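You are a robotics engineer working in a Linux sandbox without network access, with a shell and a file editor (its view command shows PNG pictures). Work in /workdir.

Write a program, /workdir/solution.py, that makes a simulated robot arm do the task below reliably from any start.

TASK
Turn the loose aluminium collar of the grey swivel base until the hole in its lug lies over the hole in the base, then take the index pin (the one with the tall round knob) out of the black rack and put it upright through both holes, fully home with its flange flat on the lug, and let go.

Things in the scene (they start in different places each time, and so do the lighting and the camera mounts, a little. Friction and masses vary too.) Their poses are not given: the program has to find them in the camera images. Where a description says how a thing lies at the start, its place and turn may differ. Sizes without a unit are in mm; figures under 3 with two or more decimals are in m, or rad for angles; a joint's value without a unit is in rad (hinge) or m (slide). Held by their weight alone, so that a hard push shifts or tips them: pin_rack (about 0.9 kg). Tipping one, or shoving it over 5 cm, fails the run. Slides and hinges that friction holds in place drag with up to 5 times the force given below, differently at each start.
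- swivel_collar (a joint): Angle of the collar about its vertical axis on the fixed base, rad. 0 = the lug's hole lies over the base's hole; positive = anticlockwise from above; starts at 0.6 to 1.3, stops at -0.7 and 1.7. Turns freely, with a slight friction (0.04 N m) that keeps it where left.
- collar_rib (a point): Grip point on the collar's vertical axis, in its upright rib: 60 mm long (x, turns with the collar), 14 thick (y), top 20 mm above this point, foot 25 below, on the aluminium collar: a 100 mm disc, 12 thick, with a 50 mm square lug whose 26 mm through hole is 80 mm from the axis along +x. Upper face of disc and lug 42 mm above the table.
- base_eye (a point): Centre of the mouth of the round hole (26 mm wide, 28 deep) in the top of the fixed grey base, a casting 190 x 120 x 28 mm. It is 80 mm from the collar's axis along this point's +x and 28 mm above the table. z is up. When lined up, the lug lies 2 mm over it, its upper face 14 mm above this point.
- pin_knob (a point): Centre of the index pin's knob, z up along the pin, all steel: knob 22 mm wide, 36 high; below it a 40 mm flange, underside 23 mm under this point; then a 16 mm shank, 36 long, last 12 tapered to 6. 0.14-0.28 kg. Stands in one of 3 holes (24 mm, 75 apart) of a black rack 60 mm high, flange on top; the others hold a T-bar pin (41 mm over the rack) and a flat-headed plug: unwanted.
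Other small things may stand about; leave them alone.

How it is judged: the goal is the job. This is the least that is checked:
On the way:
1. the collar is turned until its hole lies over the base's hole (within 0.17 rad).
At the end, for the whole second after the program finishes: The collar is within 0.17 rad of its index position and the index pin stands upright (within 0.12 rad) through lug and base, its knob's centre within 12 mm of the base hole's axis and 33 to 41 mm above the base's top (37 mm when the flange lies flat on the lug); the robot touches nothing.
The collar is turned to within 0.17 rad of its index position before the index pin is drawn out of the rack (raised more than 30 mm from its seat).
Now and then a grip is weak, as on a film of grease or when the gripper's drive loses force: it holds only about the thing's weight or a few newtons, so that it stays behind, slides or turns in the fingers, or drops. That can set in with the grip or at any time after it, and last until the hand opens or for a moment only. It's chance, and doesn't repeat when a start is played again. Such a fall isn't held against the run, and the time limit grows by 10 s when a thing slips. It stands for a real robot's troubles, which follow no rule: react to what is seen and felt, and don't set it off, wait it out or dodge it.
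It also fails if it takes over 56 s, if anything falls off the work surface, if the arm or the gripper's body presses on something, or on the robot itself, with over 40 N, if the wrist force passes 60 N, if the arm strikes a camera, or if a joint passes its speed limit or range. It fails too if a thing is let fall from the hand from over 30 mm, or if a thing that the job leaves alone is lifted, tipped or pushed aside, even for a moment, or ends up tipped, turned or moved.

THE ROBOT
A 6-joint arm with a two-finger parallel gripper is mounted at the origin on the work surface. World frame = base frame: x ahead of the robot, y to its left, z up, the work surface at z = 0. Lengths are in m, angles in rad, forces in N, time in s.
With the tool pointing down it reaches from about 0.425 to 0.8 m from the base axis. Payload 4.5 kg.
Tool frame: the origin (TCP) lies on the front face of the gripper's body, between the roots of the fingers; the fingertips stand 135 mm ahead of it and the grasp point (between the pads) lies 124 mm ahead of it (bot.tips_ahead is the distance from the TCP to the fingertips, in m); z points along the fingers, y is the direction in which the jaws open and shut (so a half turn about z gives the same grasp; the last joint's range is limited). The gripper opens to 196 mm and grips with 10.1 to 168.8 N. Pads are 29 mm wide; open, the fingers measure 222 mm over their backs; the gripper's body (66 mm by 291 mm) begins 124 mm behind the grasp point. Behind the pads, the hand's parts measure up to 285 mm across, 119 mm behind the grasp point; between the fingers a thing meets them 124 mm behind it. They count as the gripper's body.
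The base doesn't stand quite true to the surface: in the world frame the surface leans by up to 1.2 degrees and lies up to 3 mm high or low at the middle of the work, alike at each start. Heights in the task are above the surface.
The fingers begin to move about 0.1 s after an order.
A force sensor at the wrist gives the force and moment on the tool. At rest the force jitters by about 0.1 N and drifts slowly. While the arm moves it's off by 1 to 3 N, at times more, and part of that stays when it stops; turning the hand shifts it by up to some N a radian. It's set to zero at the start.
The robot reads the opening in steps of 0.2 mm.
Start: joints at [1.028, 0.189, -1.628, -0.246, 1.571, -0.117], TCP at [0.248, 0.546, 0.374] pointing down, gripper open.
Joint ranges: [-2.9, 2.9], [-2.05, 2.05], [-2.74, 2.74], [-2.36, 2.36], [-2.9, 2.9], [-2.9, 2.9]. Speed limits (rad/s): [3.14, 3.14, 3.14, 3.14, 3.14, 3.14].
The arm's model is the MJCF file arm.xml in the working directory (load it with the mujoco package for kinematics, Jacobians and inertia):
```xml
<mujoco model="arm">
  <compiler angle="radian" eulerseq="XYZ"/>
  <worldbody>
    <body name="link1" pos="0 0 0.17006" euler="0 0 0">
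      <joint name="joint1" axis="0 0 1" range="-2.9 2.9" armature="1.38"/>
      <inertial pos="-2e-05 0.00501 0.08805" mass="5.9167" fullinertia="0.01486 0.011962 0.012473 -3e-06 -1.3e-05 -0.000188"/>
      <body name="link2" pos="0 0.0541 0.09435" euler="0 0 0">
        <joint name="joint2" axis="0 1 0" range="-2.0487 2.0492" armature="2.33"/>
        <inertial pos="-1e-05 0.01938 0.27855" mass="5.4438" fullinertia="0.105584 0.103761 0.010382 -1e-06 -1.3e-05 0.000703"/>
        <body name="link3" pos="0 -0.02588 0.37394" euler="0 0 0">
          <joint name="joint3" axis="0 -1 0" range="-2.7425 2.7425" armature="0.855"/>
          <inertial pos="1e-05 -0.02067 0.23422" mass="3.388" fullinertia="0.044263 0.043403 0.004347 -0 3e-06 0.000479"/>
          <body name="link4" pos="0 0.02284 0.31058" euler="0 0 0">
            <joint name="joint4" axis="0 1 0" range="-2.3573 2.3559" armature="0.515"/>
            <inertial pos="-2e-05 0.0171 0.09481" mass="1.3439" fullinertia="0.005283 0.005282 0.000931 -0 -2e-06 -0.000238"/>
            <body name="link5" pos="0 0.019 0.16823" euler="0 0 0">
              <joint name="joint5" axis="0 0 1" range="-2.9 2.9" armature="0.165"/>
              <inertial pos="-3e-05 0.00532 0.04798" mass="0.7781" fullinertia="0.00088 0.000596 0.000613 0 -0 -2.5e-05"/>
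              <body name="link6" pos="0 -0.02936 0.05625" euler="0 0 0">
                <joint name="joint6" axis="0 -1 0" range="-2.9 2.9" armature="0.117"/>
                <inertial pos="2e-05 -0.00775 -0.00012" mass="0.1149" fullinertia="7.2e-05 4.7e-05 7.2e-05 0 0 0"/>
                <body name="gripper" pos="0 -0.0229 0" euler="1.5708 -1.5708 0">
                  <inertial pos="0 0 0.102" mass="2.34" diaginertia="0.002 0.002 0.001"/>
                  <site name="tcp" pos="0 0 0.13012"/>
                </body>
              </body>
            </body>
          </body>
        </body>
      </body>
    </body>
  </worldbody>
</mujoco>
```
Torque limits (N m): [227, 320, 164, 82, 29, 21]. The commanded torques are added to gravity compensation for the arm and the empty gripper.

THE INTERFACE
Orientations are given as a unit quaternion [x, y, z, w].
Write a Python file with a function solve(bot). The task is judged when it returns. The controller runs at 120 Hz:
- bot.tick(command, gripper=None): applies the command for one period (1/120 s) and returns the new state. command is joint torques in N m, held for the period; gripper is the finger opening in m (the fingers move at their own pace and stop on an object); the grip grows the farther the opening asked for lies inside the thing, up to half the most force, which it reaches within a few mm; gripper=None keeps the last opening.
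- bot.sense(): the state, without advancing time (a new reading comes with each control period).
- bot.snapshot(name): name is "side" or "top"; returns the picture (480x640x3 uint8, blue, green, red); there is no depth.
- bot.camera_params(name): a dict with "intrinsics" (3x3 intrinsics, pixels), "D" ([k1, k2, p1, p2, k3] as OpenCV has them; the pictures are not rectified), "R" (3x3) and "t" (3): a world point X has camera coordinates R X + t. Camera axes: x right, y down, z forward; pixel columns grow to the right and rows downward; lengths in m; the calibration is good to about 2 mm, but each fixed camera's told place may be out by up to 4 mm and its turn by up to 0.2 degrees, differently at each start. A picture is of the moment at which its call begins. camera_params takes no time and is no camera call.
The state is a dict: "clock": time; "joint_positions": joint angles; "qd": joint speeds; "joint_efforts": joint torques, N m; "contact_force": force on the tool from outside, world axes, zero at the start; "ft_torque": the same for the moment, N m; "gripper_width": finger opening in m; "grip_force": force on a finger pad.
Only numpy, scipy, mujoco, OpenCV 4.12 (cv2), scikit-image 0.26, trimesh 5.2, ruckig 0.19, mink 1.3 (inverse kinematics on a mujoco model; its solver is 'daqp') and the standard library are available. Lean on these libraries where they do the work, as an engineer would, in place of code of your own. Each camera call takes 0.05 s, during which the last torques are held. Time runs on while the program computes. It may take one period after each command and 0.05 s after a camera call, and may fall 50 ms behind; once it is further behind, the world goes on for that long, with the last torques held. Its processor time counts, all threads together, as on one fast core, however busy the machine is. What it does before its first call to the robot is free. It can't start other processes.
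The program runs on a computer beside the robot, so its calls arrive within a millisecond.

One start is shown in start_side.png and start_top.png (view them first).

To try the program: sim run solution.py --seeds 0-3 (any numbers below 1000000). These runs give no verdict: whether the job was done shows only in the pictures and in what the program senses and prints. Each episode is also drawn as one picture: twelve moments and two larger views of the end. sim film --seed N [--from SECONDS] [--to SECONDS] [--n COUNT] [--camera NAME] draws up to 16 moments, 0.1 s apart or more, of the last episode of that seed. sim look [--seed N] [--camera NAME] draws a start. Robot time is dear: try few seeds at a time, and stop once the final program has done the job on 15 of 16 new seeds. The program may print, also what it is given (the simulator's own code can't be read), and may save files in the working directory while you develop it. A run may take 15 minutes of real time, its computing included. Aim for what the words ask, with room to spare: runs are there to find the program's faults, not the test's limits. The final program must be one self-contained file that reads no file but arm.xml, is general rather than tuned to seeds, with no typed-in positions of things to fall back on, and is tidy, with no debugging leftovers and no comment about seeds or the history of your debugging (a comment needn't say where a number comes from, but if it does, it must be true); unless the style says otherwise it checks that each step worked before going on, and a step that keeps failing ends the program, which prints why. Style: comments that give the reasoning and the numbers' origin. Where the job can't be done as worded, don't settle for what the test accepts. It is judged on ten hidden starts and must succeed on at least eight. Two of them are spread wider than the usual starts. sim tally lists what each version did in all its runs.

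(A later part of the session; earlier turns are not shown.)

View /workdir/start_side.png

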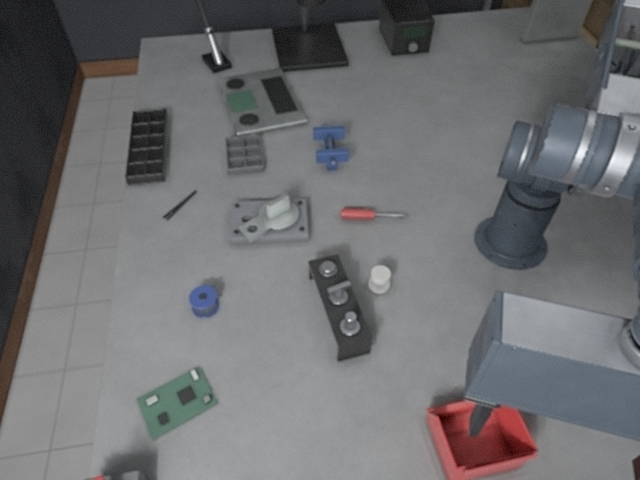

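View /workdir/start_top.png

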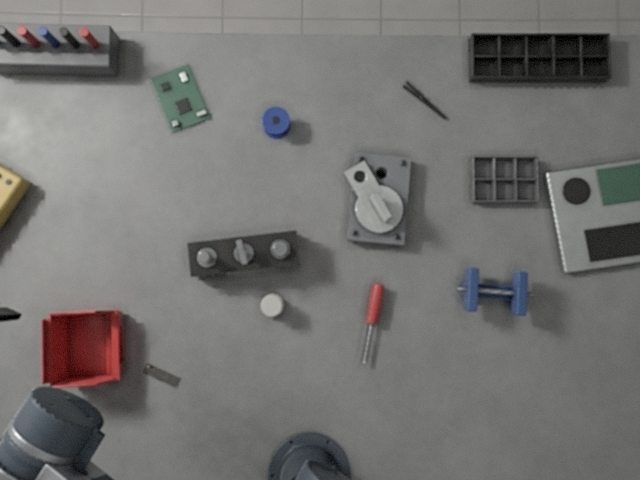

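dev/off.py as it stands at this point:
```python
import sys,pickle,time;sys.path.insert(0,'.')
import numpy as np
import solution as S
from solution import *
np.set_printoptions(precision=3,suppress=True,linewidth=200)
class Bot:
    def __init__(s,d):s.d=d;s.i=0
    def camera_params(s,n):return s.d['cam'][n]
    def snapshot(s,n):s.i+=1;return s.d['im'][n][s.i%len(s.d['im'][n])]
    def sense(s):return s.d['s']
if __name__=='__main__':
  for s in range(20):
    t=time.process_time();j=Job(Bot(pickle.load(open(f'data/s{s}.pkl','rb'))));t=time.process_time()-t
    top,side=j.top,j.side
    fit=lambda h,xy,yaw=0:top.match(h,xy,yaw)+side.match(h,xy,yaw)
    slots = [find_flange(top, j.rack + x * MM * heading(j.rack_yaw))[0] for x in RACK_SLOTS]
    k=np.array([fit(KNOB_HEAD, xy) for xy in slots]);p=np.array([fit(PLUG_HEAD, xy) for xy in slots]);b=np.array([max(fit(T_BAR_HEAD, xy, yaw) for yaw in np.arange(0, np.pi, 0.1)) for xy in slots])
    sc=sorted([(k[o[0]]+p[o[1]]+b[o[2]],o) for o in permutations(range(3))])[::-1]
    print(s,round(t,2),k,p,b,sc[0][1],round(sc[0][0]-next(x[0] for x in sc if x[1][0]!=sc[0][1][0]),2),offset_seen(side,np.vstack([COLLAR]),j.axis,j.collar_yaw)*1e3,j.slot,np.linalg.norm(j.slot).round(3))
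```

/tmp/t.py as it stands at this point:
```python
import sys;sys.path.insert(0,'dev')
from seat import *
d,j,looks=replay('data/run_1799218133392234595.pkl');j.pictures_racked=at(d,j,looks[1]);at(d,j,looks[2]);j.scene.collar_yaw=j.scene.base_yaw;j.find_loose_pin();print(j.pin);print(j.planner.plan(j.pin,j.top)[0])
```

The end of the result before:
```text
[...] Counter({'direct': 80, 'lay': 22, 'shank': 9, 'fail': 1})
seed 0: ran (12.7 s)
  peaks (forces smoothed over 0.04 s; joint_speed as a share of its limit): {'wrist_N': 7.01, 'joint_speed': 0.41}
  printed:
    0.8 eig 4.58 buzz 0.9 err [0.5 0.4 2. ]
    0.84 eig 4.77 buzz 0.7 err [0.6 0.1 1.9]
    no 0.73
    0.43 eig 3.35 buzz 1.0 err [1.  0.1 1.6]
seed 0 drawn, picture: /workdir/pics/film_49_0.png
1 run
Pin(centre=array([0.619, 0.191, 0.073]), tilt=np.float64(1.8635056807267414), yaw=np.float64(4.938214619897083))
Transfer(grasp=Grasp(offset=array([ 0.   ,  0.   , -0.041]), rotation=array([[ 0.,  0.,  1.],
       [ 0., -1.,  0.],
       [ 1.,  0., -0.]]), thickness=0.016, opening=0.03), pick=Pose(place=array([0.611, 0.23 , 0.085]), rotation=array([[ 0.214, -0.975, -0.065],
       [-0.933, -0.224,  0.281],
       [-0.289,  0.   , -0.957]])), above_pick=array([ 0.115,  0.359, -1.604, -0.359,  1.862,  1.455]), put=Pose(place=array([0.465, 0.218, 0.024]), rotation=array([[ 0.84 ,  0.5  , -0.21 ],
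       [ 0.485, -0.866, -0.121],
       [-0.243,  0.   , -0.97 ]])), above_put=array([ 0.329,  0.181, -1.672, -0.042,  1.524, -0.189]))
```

```bash
cd /workdir; cat > /tmp/t.py <<'E'
import sys;sys.path.insert(0,'dev')
from off import *
import cv2
rng=np.random.default_rng(0)
F={'dark':lambda n,i:i*.35+rng.normal(0,2,i.shape),'bright':lambda n,i:i*1.6,'flat':lambda n,i:i*.5+70,'blur':lambda n,i:cv2.GaussianBlur(i,(0,0),1.),'noside':lambda n,i:i if n=='top' else i*0+100}
for name,f in F.items():
    E=[];sc=[]
    for s in range(20):
        d=pickle.load(open(f'data/s{s}.pkl','rb'));a=Job(Bot(d)).scene
        d['im']={n:[np.clip(f(n,i.astype(float)),0,255).astype(np.uint8) for i in v] for n,v in d['im'].items()}
        try:j=Job(Bot(d));b=j.scene
        except JobFailed as e:print(name,s,e);continue
        E.append([np.linalg.norm(a.axis-b.axis)*1e3,abs(wrap(a.base_yaw-b.base_yaw)),abs(wrap(a.collar_yaw-b.collar_yaw)),np.linalg.norm(a.slot-b.slot)*1e3])
        sc.append([(j.top.match(BASE,b.axis,b.base_yaw)+j.top.match(COLLAR,b.axis,b.collar_yaw))/2,j.top.match(RACK,b.rack,b.rack_yaw),find_flange(j.top,b.slot)[1]])
    print(name,np.max(E,0),np.min(sc,0))
E
OMP_NUM_THREADS=1 python /tmp/t.py; cat solution.py; awk 'length>120' solution.py
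```

```text
dark [0.381 0.006 0.004 0.212] [0.57  0.433 0.654]
bright [0.482 0.003 0.007 0.692] [0.612 0.452 0.634]
flat [0.251 0.004 0.003 0.384] [0.434 0.348 0.491]
blur [0.219 0.005 0.004 0.231] [0.541 0.419 0.625]
noside [0. 0. 0. 0.] [0.609 0.451 0.699]
"""Turn the swivel's collar to its index position and lock it with the index pin.

The job is a loop of "look, then do what is still missing". Every look is taken from the start
pose, where the arm hides nothing from either camera. So a collar that lagged in a weak grip, or a
pin that stayed behind or fell, is simply seen at the next look and dealt with.

Lengths are in m, angles in rad and forces in N, except in the edge models, which are written in mm.
Sizes come from the task description unless a comment says otherwise.
"""
from collections import Counter, namedtuple
from itertools import permutations, product

import cv2
import mujoco
import numpy as np
import ruckig
from scipy import ndimage, optimize
from scipy.interpolate import CubicSpline
from scipy.spatial.transform import Rotation

MM = 1e-3
DT = 1 / 120
UP = np.array([0.0, 0.0, 1.0])

# Swivel and rack. Heights are above the table.
EYE_RADIUS = 80 * MM       # collar's axis to either hole
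BASE_TOP, LUG_TOP, RIB_TOP = 28 * MM, 42 * MM, 87 * MM
RIB_THICKNESS = 14 * MM
RACK_TOP, RACKED_PIN_TOP = 60 * MM, 101 * MM

# Index pin. Distances along it are from the knob's centre.
KNOB_WIDTH = 22 * MM
KNOB_END = 18 * MM         # to the knob's top, and as far the other way to the flange
FLANGE_BELOW = 23 * MM     # to the flange's underside
SHANK_WIDTH = 16 * MM

# Hand.
GRASP_AHEAD = 124 * MM     # TCP to grasp point
TIPS_AHEAD = 11 * MM       # grasp point to fingertips
PAD_WIDTH = 29 * MM
FINGER_THICKNESS = 13 * MM
SQUEEZE = 10 * MM          # the grip reaches its full 84 N within a few mm of overlap
FIRM_GRIP = 60.0           # less than this means that the drive has lost force

# Height of the grasp point for travel. The tallest things on the way are the pins in the rack
# (101 mm); a carried pin hangs 57 mm below it, or 30 mm more if it has slid to the end of its knob.
TRAVEL_HEIGHT = 195 * MM

# The shank passes holes up to 10 mm apart, which is 0.125 rad of the collar. It is set to a quarter
# of that, and set again later only if a falling pin has knocked it most of the way. A collar seen
# beyond that play (with 0.025 rad for the camera) can't have the pin through both holes.
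COLLAR_SET, COLLAR_USABLE, COLLAR_PLAY = 0.03, 0.08, 0.15

TRIES = 4                  # of a step; the time limit has no room for more
TIME_LIMIT = 56.0

Pose = namedtuple("Pose", "place rotation")
Pin = namedtuple("Pin", "centre tilt yaw")   # knob's centre; the knob leans by tilt towards yaw


class JobFailed(Exception):
    """The job can't go on; the message says why."""


class StepFailed(Exception):
    """A step went wrong in a way that a fresh look and another try may put right."""


def table_z(x, y):
    """Height of the table, the same at each start: a plane through five touches by the fingertips."""
    return 0.00117 - 0.00246 * x - 0.00603 * y


def on_table(xy, height):
    return np.array([xy[0], xy[1], table_z(xy[0], xy[1]) + height])


def heading(yaw):
    return np.array([np.cos(yaw), np.sin(yaw)])


def rot_z(yaw):
    c, s = np.cos(yaw), np.sin(yaw)
    return np.array([[c, -s, 0.0], [s, c, 0.0], [0.0, 0.0, 1.0]])


def rot_y(tilt):
    c, s = np.cos(tilt), np.sin(tilt)
    return np.array([[c, 0.0, s], [0.0, 1.0, 0.0], [-s, 0.0, c]])


def wrap(angle):
    return (angle + np.pi) % (2 * np.pi) - np.pi


def unit(vector):
    return vector / (np.linalg.norm(vector, axis=-1, keepdims=True) + 1e-12)


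# ------------------------------------------------------------------------------------------------
# Vision. The parts are grey on grey and their tints vary, so they are found by their outlines.
# ------------------------------------------------------------------------------------------------

class Camera:
    """A fixed camera with its latest picture, which can be read at world points."""

    def __init__(self, bot, name):
        self.bot, self.name = bot, name
        params = bot.camera_params(name)
        self.K, self.D, self.R, self.t = (np.array(params[k], float) for k in ("intrinsics", "D", "R", "t"))
        self.grey = None

    def expose(self):
        """Average three frames against noise. The logarithm makes contrast independent of the light."""
        mean = np.mean([self.bot.snapshot(self.name) for _ in range(3)], axis=0, dtype=np.float32)
        self.grey = np.log(cv2.undistort(mean.mean(axis=2), self.K, self.D) + 15)

    def shift(self, offset):
        """Correct the told place: whatever was seen at (x, y) is now seen at (x, y) + offset."""
        self.t = self.t - self.R[:, :2] @ offset

    def project(self, points):
        rays = (points @ self.R.T + self.t) @ self.K.T
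        return rays[..., :2] / rays[..., 2:]

    def sample(self, points, image=None):
        pixels = self.project(points)
        return ndimage.map_coordinates(self.grey if image is None else image,
                                       [pixels[..., 1], pixels[..., 0]], order=1, mode="nearest")

    def match(self, edges, xy, yaw=0.0, reach=1.5 * MM):
        """Support (-1 to 1) for an edge model standing on the table at xy, turned by yaw.

        Contrast is read `reach` to either side of each edge (a pixel is about 2 mm). It saturates
        at about 10 %, so that a whole faint outline counts for more than a few strong edges.
        """
        turn = rot_z(yaw).T
        points, normals = edges[:, :3] @ turn + on_table(xy, 0), edges[:, 3:6] @ turn
        inner, outer = self.sample(np.array([points - reach * normals, points + reach * normals]))
        contrast = np.where(edges[:, 6] == EITHER, abs(inner - outer), (inner - outer) * edges[:, 6])
        return np.mean(contrast / (abs(contrast) + 0.1))


# An edge model has a row per edge point: place, outward normal, and how the inside looks.
BRIGHT, DARK, EITHER = 1, -1, 0


def arc(x, y, z, radius, inside, count, start=0.0, stop=2 * np.pi):
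    angles = start + (np.arange(count) + 0.5) / count * (stop - start)
    normals = np.c_[np.cos(angles), np.sin(angles), np.zeros(count)]
    return np.c_[([x, y, z] + radius * normals) * MM, normals, np.full(count, inside)]


def polyline(corners, z, inside, spacing):
    """Straight edges through corners given anticlockwise."""
    rows = []
    for a, b in zip(np.array(corners[:-1], float), np.array(corners[1:], float)):
        count = max(round(np.linalg.norm(b - a) / spacing), 1)
        dx, dy = unit(b - a)
        rows += [[*(a + (i + 0.5) / count * (b - a)) * MM, z * MM, dy, -dx, 0, inside] for i in range(count)]
    return np.array(rows)


def rectangle(x0, x1, half_width, z, inside, spacing):
    w = half_width
    return polyline([(x0, -w), (x1, -w), (x1, w), (x0, w), (x0, -w)], z, inside, spacing)


# Measured in rectified pictures: the base's ends and bolts, the rack's outline, the unwanted heads.
LUG_HOLE = arc(80, 0, 42, 13, DARK, 20)
COLLAR = np.vstack([arc(0, 0, 42, 50, BRIGHT, 50, 0.55, 2 * np.pi - 0.55),
                    polyline([(46, -25), (105, -25), (105, 25), (46, 25)], 42, BRIGHT, 6), LUG_HOLE])
BASE = np.vstack([rectangle(-70, 120, 60, 28, EITHER, 10), arc(80, 0, 28, 13, DARK, 24)]
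                 + [arc(x, y, 31, 5, DARK, 8) for x in (-55, 105) for y in (-45, 45)])
RACK_SLOTS = (-75, 0, 75)
RACK = np.vstack([rectangle(-110, 110, 33, 60, DARK, 10)] + [arc(x, 0, 63, 20, BRIGHT, 20) for x in RACK_SLOTS])
RACKED_FLANGE = arc(0, 0, 63, 20, BRIGHT, 32)
KNOB_HEAD = arc(0, 0, 101, 11, BRIGHT, 24)
T_BAR_HEAD = rectangle(-26, 26, 6, 96, BRIGHT, 4)
PLUG_HEAD = arc(0, 0, 73, 15, BRIGHT, 24)

# The part of the table that is searched: the arm's reach with a margin, in cells of about a pixel.
CELL = 2 * MM
GRID_X, GRID_Y = np.meshgrid(np.arange(0.2, 0.9, CELL), np.arange(-0.56, 0.56, CELL), indexing="ij")


def grid_at(height):
    return np.dstack([GRID_X, GRID_Y, table_z(GRID_X, GRID_Y) + height])


def maximise(score, start, steps):
    """Climb to the nearest maximum; `steps` gives each parameter's scale. Returns (place, score)."""
    start, steps, n = np.array(start, float), np.array(steps, float), len(start)
    result = optimize.minimize(lambda u: -score(start + u * steps), np.zeros(n), method="Nelder-Mead",
                               options={"initial_simplex": np.vstack([np.zeros(n), np.eye(n)]),
                                        "xatol": 0.05, "fatol": 1e-3})
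    return start + result.x * steps, -result.fun


def find_discs(camera, height, radius, count):
    """Centres of the likeliest bright discs: where the gradients on a ring all point inwards."""
    plan = cv2.GaussianBlur(camera.sample(grid_at(height)), (0, 0), 0.7)
    gx, gy = np.gradient(plan)
    size = np.hypot(gx, gy) + 0.01
    n = int(radius / CELL) + 3
    u, v = np.mgrid[-n:n + 1, -n:n + 1] * CELL
    rho = np.hypot(u, v) + 1e-9
    ring = np.exp(-0.5 * ((rho - radius) / (1.5 * MM)) ** 2) / rho
    votes = -cv2.filter2D(gx / size, -1, ring * u) - cv2.filter2D(gy / size, -1, ring * v)
    peaks = np.flatnonzero(votes == ndimage.maximum_filter(votes, 11))
    peaks = peaks[np.argsort(-votes.flat[peaks])[:count]]
    return np.c_[GRID_X.flat[peaks], GRID_Y.flat[peaks]]


def best_yaw(camera, edges, xy):
    """(score, yaw) of a coarse sweep through a full turn."""
    return max((camera.match(edges, xy, yaw, 3 * MM), yaw) for yaw in np.arange(-np.pi, np.pi, 0.05))


def find_swivel(top):
    """The collar's axis (x, y), the base's yaw and the collar's yaw."""
    guesses = []
    for xy in find_discs(top, LUG_TOP, 50 * MM, 4):
        (base_score, base_yaw), (collar_score, collar_yaw) = best_yaw(top, BASE, xy), best_yaw(top, COLLAR, xy)
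        guesses.append((base_score + collar_score, *xy, base_yaw, collar_yaw))
    pose, score = maximise(lambda p: (top.match(BASE, p[:2], p[2]) + top.match(COLLAR, p[:2], p[3])) / 2,
                           max(guesses)[1:], [2 * MM, 2 * MM, 0.02, 0.02])
    if score < 0.4:   # in sample pictures the swivel scores about 0.6, other things up to about 0.3
        raise JobFailed("the swivel base is not to be seen")
    return pose[:2], pose[2], pose[3]


def find_rack(top):
    """The rack's centre (x, y) and yaw, from any two flanges that are one or two slots apart."""
    discs = find_discs(top, 63 * MM, 20 * MM, 14)
    guesses = []
    for a, b in permutations(discs, 2):
        slots = np.linalg.norm(b - a) / (75 * MM)
        if min(abs(slots - 1), abs(slots - 2)) < 0.16:
            centre, yaw = a if slots < 1.5 else (a + b) / 2, np.arctan2(*(b - a)[::-1])
            guesses.append((top.match(RACK, centre, yaw, 3 * MM), *centre, yaw))
    if guesses:
        pose, score = maximise(lambda p: top.match(RACK, p[:2], p[2]), max(guesses)[1:], [2 * MM, 2 * MM, 0.02])
        if score > 0.3:   # in sample pictures the rack scores 0.45 or more
            return pose[:2], pose[2]
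    raise JobFailed("the pin rack is not to be seen")


def offset_seen(camera, edges, xy, yaw):
    """How far from xy this camera sees a model. Two cameras' errors can add up to some 14 mm."""
    def score(offset):
        return camera.match(edges, xy + offset, yaw)
    span = np.arange(-14, 15, 2) * MM
    return maximise(score, max(((x, y) for x in span for y in span), key=score), [MM, MM])[0]


def find_flange(top, xy):
    """Centre and score of the flange in the slot near xy; a pin has 4 mm of play in its slot."""
    return maximise(lambda p: top.match(RACKED_FLANGE, p), xy, [MM, MM])


def find_index_slot(top, side, rack_xy, rack_yaw):
    """Place of the index pin: the three heads are dealt out to the three slots as they fit best."""
    def fit(head, xy, yaw=0.0):
        return top.match(head, xy, yaw) + side.match(head, xy, yaw)

    slots = [find_flange(top, rack_xy + x * MM * heading(rack_yaw))[0] for x in RACK_SLOTS]
    knob = [fit(KNOB_HEAD, xy) for xy in slots]
    plug = [fit(PLUG_HEAD, xy) for xy in slots]
    t_bar = [max(fit(T_BAR_HEAD, xy, yaw) for yaw in np.arange(0, np.pi, 0.1)) for xy in slots]
    order = max(permutations(range(3)), key=lambda o: knob[o[0]] + plug[o[1]] + t_bar[o[2]])
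    return slots[order[0]]


# The pin's profile in mm, as (place along the axis from the knob's centre, radius).
PIN_PROFILE = np.array([(-59, 3), (-47, 8), (-23.01, 8), (-23, 20), (-18, 20), (-17.99, 11), (18, 11)])

# On a flat surface the pin lies on its flange's rim and its knob's end (its centre of mass is in
# the knob), so the tip points up by atan(9 / 36) and the knob's centre is 15 mm off the surface.
LYING_TILT = np.pi / 2 + np.arctan(9 / 36)
LYING_HEIGHT = 15 * MM

# A patch of picture round the pin, in mm along its axis as it is seen, and across it.
PATCH_ALONG, PATCH_ACROSS = np.arange(-68, 29, 2), np.arange(-28, 29, 2)
PATCH = np.stack(np.meshgrid(PATCH_ALONG, PATCH_ACROSS, indexing="ij"), axis=-1).reshape(-1, 2) * MM
VIEW_STEP = np.radians(4)


def detail(patches):
    """Differences between neighbouring cells of each patch: they keep edges and lose soft shadows."""
    patches = patches.reshape(len(patches), len(PATCH_ALONG), len(PATCH_ACROSS))
    return np.hstack([np.diff(patches, axis=k).reshape(len(patches), -1) for k in (1, 2)])


def pin_template(view_angle):
    """How the pin can look from view_angle off its axis, whatever the light.

    Returns the share of each cell that it covers, and an orthonormal basis for its shading,
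    taken as a quadratic function of the surface normal.
    """
    a, b, depth = np.ogrid[PATCH_ALONG[0]:PATCH_ALONG[-1] + 1, PATCH_ACROSS[0]:PATCH_ACROSS[-1] + 1, 64:-65:-1]
    along = a * np.sin(view_angle) + depth * np.cos(view_angle)
    radius = np.hypot(a * np.cos(view_angle) - depth * np.sin(view_angle), b)
    solid = radius < np.interp(along, *PIN_PROFILE.T, left=0, right=0)
    cover = solid.any(axis=2)
    surface = (*np.indices(cover.shape), solid.argmax(axis=2))
    normals = np.array([g[surface] for g in np.gradient(ndimage.gaussian_filter(solid * 1.0, 1))])
    x, y, z = normals / (np.linalg.norm(normals, axis=0) + 1e-9)
    terms = np.array([np.ones_like(x), x, y, z, x * x, y * y, x * y, x * z, y * z]) * cover
    terms = ndimage.gaussian_filter(terms, (0, 1.8, 1.8))[:, ::2, ::2]   # the cameras' blur, about a pixel
    basis = np.linalg.qr(detail(terms).T)[0]
    extent = np.linalg.norm(basis, axis=1) > 0.01
    return terms[0].ravel().astype(np.float32), basis.astype(np.float32), extent


PIN_COVER, PIN_SHADING, PIN_EXTENT = map(np.array, zip(*map(pin_template, np.arange(VIEW_STEP / 2, np.pi, VIEW_STEP))))


class PinFinder:
    """Finds the pin out of its rack, as the pose that best explains how both pictures have changed.

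    In sample pictures a pin scores over 2 on the table and about 1.5 on the swivel, where there is
    less contrast; places without a pin score under 0.5.
    """

    LIKELY, CERTAIN = 0.9, 1.3

    def __init__(self, cameras, earlier_pictures):
< truncated lines 334-714 >
...ints[:, 0], points[:, 1]) > floor)
                   for points, floor in ((fingers, finger_floor), (body, body_floor)))


class Planner:
    # A lying pin is 104 degrees from upright. Leaning the hand about 68 degrees off its axis shares
    # that out so that the body stays 100 mm up when taking it, and 80 mm up when putting it in.
    LEANS = np.radians([68, 60, 74])
    YAWS = np.radians(np.arange(0, 360, 15))

    def __init__(self, arm, scene):
        self.arm, self.scene = arm, scene

    def above(self, pose, opening):
        """Joint angles at travel height over a pose, if the hand can go down to it from there."""
        if not self.scene.has_room(pose, opening):
            return None
        x, y, _ = pose.place
        azimuth = np.arctan2(y, x)
        spin = wrap(azimuth - np.arctan2(pose.rotation[0, 1], -pose.rotation[1, 1]))
        guess = np.r_[azimuth, self.arm.home[1:5], spin]
        q = self.arm.inverse(np.array([x, y, TRAVEL_HEIGHT]), pose.rotation, guess)
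        return q if q is not None and self.arm.inverse(*pose, q) is not None else None

    def transfers(self, pin, grasps, goals):
        """The ways to bring the pin to a goal: by grasp in the order given, least turning first."""
        for grasp in grasps:
            pick = hand_pose(pin, grasp)
            above_pick = self.above(pick, grasp.opening)
            if above_pick is None or self.arm.route(self.arm.home, above_pick) is None:
                continue
            puts = [(hand_pose(goal, grasp), goal) for goal in goals]
            for put, goal in sorted(puts, key=lambda p: -np.trace(p[0].rotation.T @ pick.rotation)):
                above_put = self.above(put, grasp.opening)
                if above_put is not None and self.arm.route(above_pick, above_put) is not None:
                    yield Transfer(grasp, pick, above_pick, put, above_put), goal

    def insertion(self, pin):
        """A transfer from where the pin is into the holes, or None."""
        leans = [pin.tilt] if pin.tilt < self.LEANS[0] else self.LEANS
        seats = [Pin(self.scene.seat, 0.0, pin.yaw + yaw) for yaw in self.YAWS]
        return next((transfer for transfer, _ in self.transfers(pin, knob_grasps(leans), seats)), None)

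    def plan(self, pin, top):
        """(laying down, insertion). The first is None unless the pin lies too awkwardly for one go."""
        insertion = self.insertion(pin)
        if insertion:
            return None, insertion
        grasps = [*knob_grasps(pin.tilt + np.radians([0, -15, 15])), *shank_grasps()]
        spot = on_table(clear_spot(top, pin.centre), LYING_HEIGHT)
        for laying, laid in self.transfers(pin, grasps, [Pin(spot, LYING_TILT, yaw) for yaw in self.YAWS[::2]]):
            insertion = self.insertion(laid)
            if insertion and self.arm.route(laying.above_put, insertion.above_pick) is not None:
                return laying, insertion
        raise JobFailed("the hand can't get at the pin where it lies")


def clear_spot(top, near):
    """The place nearest `near`, well within reach, with 80 mm of bare table round it (or the most)."""
    plan = cv2.GaussianBlur(top.sample(grid_at(0)), (0, 0), 1.5)
    blank = np.hypot(*np.gradient(plan)) < 0.015   # the table's own mottle is fainter than this
    radius = np.hypot(GRID_X, GRID_Y)
    room = np.minimum(ndimage.distance_transform_edt(blank) * CELL, 80 * MM) * ((radius > 0.5) & (radius < 0.7))
    best = np.argmax(room - 0.02 * np.hypot(GRID_X - near[0], GRID_Y - near[1]))
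    return GRID_X.flat[best], GRID_Y.flat[best]


# ------------------------------------------------------------------------------------------------
# The job
# ------------------------------------------------------------------------------------------------

class Job:
    def __init__(self, bot):
        self.arm = Arm(bot)
        self.cameras = self.top, self.side = Camera(bot, "top"), Camera(bot, "side")
        for camera in self.cameras:
            camera.expose()
        self.scene = Scene(self.top, self.side)
        self.planner = Planner(self.arm, self.scene)
        self.note_racked_pin()
        self.felt_home = False   # the flange was felt to land at the lug's height
        self.done = False

    def run(self):
        tries = Counter()
        while not self.done:
            if self.pin is None:
                step, name = self.press_home, "pressing the pin home"
            elif abs(self.scene.collar_angle) > (COLLAR_SET if self.racked else COLLAR_USABLE):
                step, name = self.turn_collar, "lining up the collar"
            else:
                step, name = self.fit_pin, "putting the pin in"
            if tries[name] == TRIES:
                raise JobFailed(f"{name} has failed {TRIES} times")
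            if self.arm.state["clock"] > TIME_LIMIT:   # a slip earns 10 s more, about one step's worth
                raise JobFailed(f"there is no time left for {name}")
            tries[name] += 1
            try:
                step()
            except StepFailed as trouble:
                print(f"{self.arm.state['clock']:.1f} s, {name}: {trouble}")
                self.arm.open(max(self.arm.opening, self.arm.width + 20 * MM))
            self.arm.rise()
            if self.felt_home and self.arm.state["clock"] > TIME_LIMIT - 5:
                self.arm.rest()
                return   # a last look takes 3 to 4 s, and nothing could be mended after it
            self.look()

    def look(self):
        """From the start pose, see how the collar stands and where the pin is."""
        arm, scene = self.arm, self.scene
        arm.opening = 40 * MM   # always the same, so that the hand's shadow is too
        arm.travel(arm.home)
        arm.rest()
        for camera in self.cameras:
            camera.expose()
        coarse = best_yaw(self.top, COLLAR, scene.axis)[1]
        (scene.collar_yaw,), _ = maximise(lambda p: self.top.match(COLLAR, scene.axis, p[0]), [coarse], [0.02])
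        xy, score = find_flange(self.top, scene.slot)
        if score > 0.5:   # in sample pictures a flange scores about 0.75, an empty slot under 0.3
            scene.slot = xy
            self.note_racked_pin()
        else:
            self.racked = False
            self.find_loose_pin()

    def note_racked_pin(self):
        # The pin is round, so its yaw is free: this one has the jaws across the lug, clear of the rib.
        self.pin = Pin(on_table(self.scene.slot, RACK_TOP + FLANGE_BELOW), 0.0, self.scene.base_yaw)
        self.racked = True
        self.pictures_racked = [camera.grey for camera in self.cameras]

    def find_loose_pin(self):
        """Set self.pin to where the pin lies, or to None if it seems to stand in the lug.

        Steel on aluminium hardly shows, so a standing pin is known by the hole that it hides (in
        sample pictures an open hole scores about 0.8, a hidden one under 0.3), and by touch.
        """
        scene = self.scene
        hole_hidden = self.top.match(LUG_HOLE, scene.axis, scene.collar_yaw) < 0.55
        if hole_hidden and self.felt_home and abs(scene.collar_angle) < COLLAR_PLAY:
            self.done = True
            return
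        self.felt_home = False
        finder = PinFinder(self.cameras, self.pictures_racked)
        best = (finder.LIKELY, None)
        for xy in finder.spots(4):
            if best[0] < finder.CERTAIN and np.linalg.norm(xy - scene.slot) > 25 * MM:   # not the emptied slot
                fits = [best, finder.on_the_table(xy)]
                if scene.relief(xy, 10 * MM) > 0:
                    fits += [finder.on_a_fixture(xy), finder.propped_up(xy)]
                best = max(fits, key=lambda fit: fit[0])
        self.pin = best[1]
        if hole_hidden and self.pin and self.pin.tilt < 0.6 and np.linalg.norm(self.pin.centre - scene.seat) < 20 * MM:
            self.pin = None
        if self.pin is None and not hole_hidden:
            raise JobFailed("the pin has left the rack and is not to be seen")

    def take(self, above, pose, thickness, opening):
        """Go to a part and grip it. The last 40 mm, alongside the part, are slow and guarded."""
        arm = self.arm
        arm.opening = opening
        arm.travel(above)
        arm.open(opening)
        arm.line(pose.place + 40 * MM * UP, 0.3)
        arm.tare()
        if arm.line(pose.place, 0.04, stop_force=7.0):
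            arm.rise()
            raise StepFailed("the fingers met something on the way down")
        arm.grip(thickness)
        self.check_held(thickness)
        if arm.state["grip_force"] < FIRM_GRIP:
            raise StepFailed("the grip is weak")

    def check_held(self, thickness):
        # The pads sink about 1 mm into a part; without one they shut by the whole SQUEEZE.
        if abs(self.arm.width - thickness) > 4 * MM:
            raise StepFailed(f"the jaws are at {self.arm.width / MM:.0f} mm, not on a part of {thickness / MM:.0f} mm")

    def turn_collar(self):
        """Grip the top 30 mm of the rib and turn it to the base's yaw."""
        arm, scene = self.arm, self.scene
        angle = scene.collar_angle
        opening = RIB_THICKNESS + 30 * MM   # the camera, not yet corrected, may be out by 10 mm
        place = on_table(scene.axis, RIB_TOP - 30 * MM + TIPS_AHEAD)
        # Of the two like grasps, take the one that has the last joint nearer its middle at half way.
        azimuth = np.arctan2(place[1], place[0])
        yaw = min(scene.collar_yaw, scene.collar_yaw + np.pi, key=lambda a: abs(wrap(a - angle / 2 - azimuth)))
        pose = Pose(place, hand_down(yaw))
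        above = self.planner.above(pose, opening)
        if above is None:
            raise JobFailed("the collar is out of reach")
        arm.resume()
        self.take(above, pose, RIB_THICKNESS, opening)
        planes = self.rib_plane()
        arm.twist(-angle)
        planes += self.rib_plane()
        arm.open(opening)
        self.calibrate(planes)

    def rib_plane(self):
        """[(normal, point)] of the plane between the pads if they lie flat on the rib, else []."""
        arm = self.arm
        if abs(arm.width - RIB_THICKNESS) < 1.5 * MM and arm.state["grip_force"] > FIRM_GRIP:
            return [(arm.target.rotation[:2, 1], arm.place[:2])]
        return []

    def calibrate(self, planes):
        """Correct the cameras by touch: the collar's axis lies in each plane felt at the rib.

        Least squares, trusting a plane (about 0.5 mm) eight times as much as the camera (4 mm).
        """
        rows = np.vstack([np.eye(2) / 8] + [normal for normal, _ in planes])
        gaps = [0, 0] + [normal @ (point - self.scene.axis) for normal, point in planes]
        error = np.linalg.lstsq(rows, gaps, rcond=None)[0]
        for thing in (*self.cameras, self.scene):
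            thing.shift(error)

    def fit_pin(self):
        laying, insertion = self.planner.plan(self.pin, self.top)
        self.arm.resume()
        if laying:
            self.fetch(laying)
            self.lay_down(laying)
        self.fetch(insertion)
        self.insert(insertion)

    def fetch(self, transfer):
        """Take the pin and carry it to above where it is to go."""
        arm, grasp = self.arm, transfer.grasp
        self.take(transfer.above_pick, transfer.pick, grasp.thickness, grasp.opening)
        gripped_at = arm.target.place
        arm.line(gripped_at + 40 * MM * UP, 0.08, compliant=True)   # the shank is 36 mm long
        self.check_held(grasp.thickness)
        if arm.state["grip_force"] < FIRM_GRIP:
            arm.line(gripped_at, 0.04, stop_force=7.0, compliant=True)
            raise StepFailed("the grip has weakened, so the pin was put back")
        arm.rise()
        self.check_held(grasp.thickness)
        # Gently (about 0.3 m/s), since a pin that is lost flies on at the hand's speed. Turning a
        # lying pin upright takes large wrist moves, which need not be as slow.
        swing = abs(transfer.above_put - transfer.above_pick)
        arm.travel(transfer.above_put, np.clip(0.5 * swing.max() / (swing[0] + 0.01), 0.5, 1.2), 2.0)
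        self.check_held(grasp.thickness)

    def lay_down(self, transfer):
        arm, place = self.arm, transfer.put.place
        arm.line(place + 20 * MM * UP, 0.25)
        arm.tare()
        arm.line(place - 5 * MM * UP, 0.025, stop_force=5.0)
        self.check_held(transfer.grasp.thickness)
        arm.open(transfer.grasp.opening)
        arm.rise()

    def insert(self, transfer):
        """Lower the pin until its flange lands, and let go.

        The height at which it stops tells what happened: 0 is home (or some mm less, if the grip
        was nearer the flange than planned), 36 mm or more is the tip on the lug, and between them
        the shank is in the hole: the pin has slid in the fingers or is stuck, and is pressed home
        afterwards. After a miss the hand tries beside the hole, mostly across the jaws, the way in
        which the pin can swing in them.
        """
        arm, (home, rotation) = self.arm, transfer.put
        along_jaws = rotation[:, 1]
        across_jaws = np.cross(along_jaws, UP)
        for across, along in np.array([(0, 0), (12, 0), (-12, 0), (0, 12), (0, -12), (24, 0), (-24, 0)]) * MM:
            # From 70 mm up the tip clears the lug even if the pin has slid to the end of its knob.
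            arm.line(home + across * across_jaws + along * along_jaws + 70 * MM * UP, 0.2)
            arm.tare()
            # The second, slower push lets the taper steer the hand if it has met the hole's rim.
            for speed, force in ((0.035, 7.0), (0.012, 12.0)):
                landed = arm.line(np.r_[arm.target.place[:2], home[2] - 12 * MM], speed, force, compliant=True)
                height = arm.place[2] - home[2]
                if height < 4 * MM:
                    break
            self.check_held(KNOB_WIDTH)
            if height < 28 * MM:
                self.felt_home = landed and height < 4 * MM
                arm.open(transfer.grasp.opening)
                return
            arm.line(np.r_[arm.target.place[:2], home[2] + 70 * MM], 0.15)
        raise JobFailed("the pin's tip does not find the hole")

    def press_home(self):
        """Make sure of a pin that dropped into the lug: grip its knob 10 mm high, and press."""
        arm = self.arm
        transfer = self.planner.insertion(Pin(self.scene.seat + 10 * MM * UP, 0.0, self.scene.base_yaw))
        if transfer is None:
            raise JobFailed("the hand can't get at the pin in the lug")
        arm.resume()
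        self.take(transfer.above_pick, transfer.pick, KNOB_WIDTH, transfer.grasp.opening)
        self.felt_home = arm.line(transfer.put.place, 0.012, stop_force=12.0, compliant=True)
        arm.open(transfer.grasp.opening)


def solve(bot):
    try:
        Job(bot).run()
        print("Done: the collar is lined up and the pin is home.")
    except JobFailed as reason:
        print(f"Stopped: {reason}.")
```

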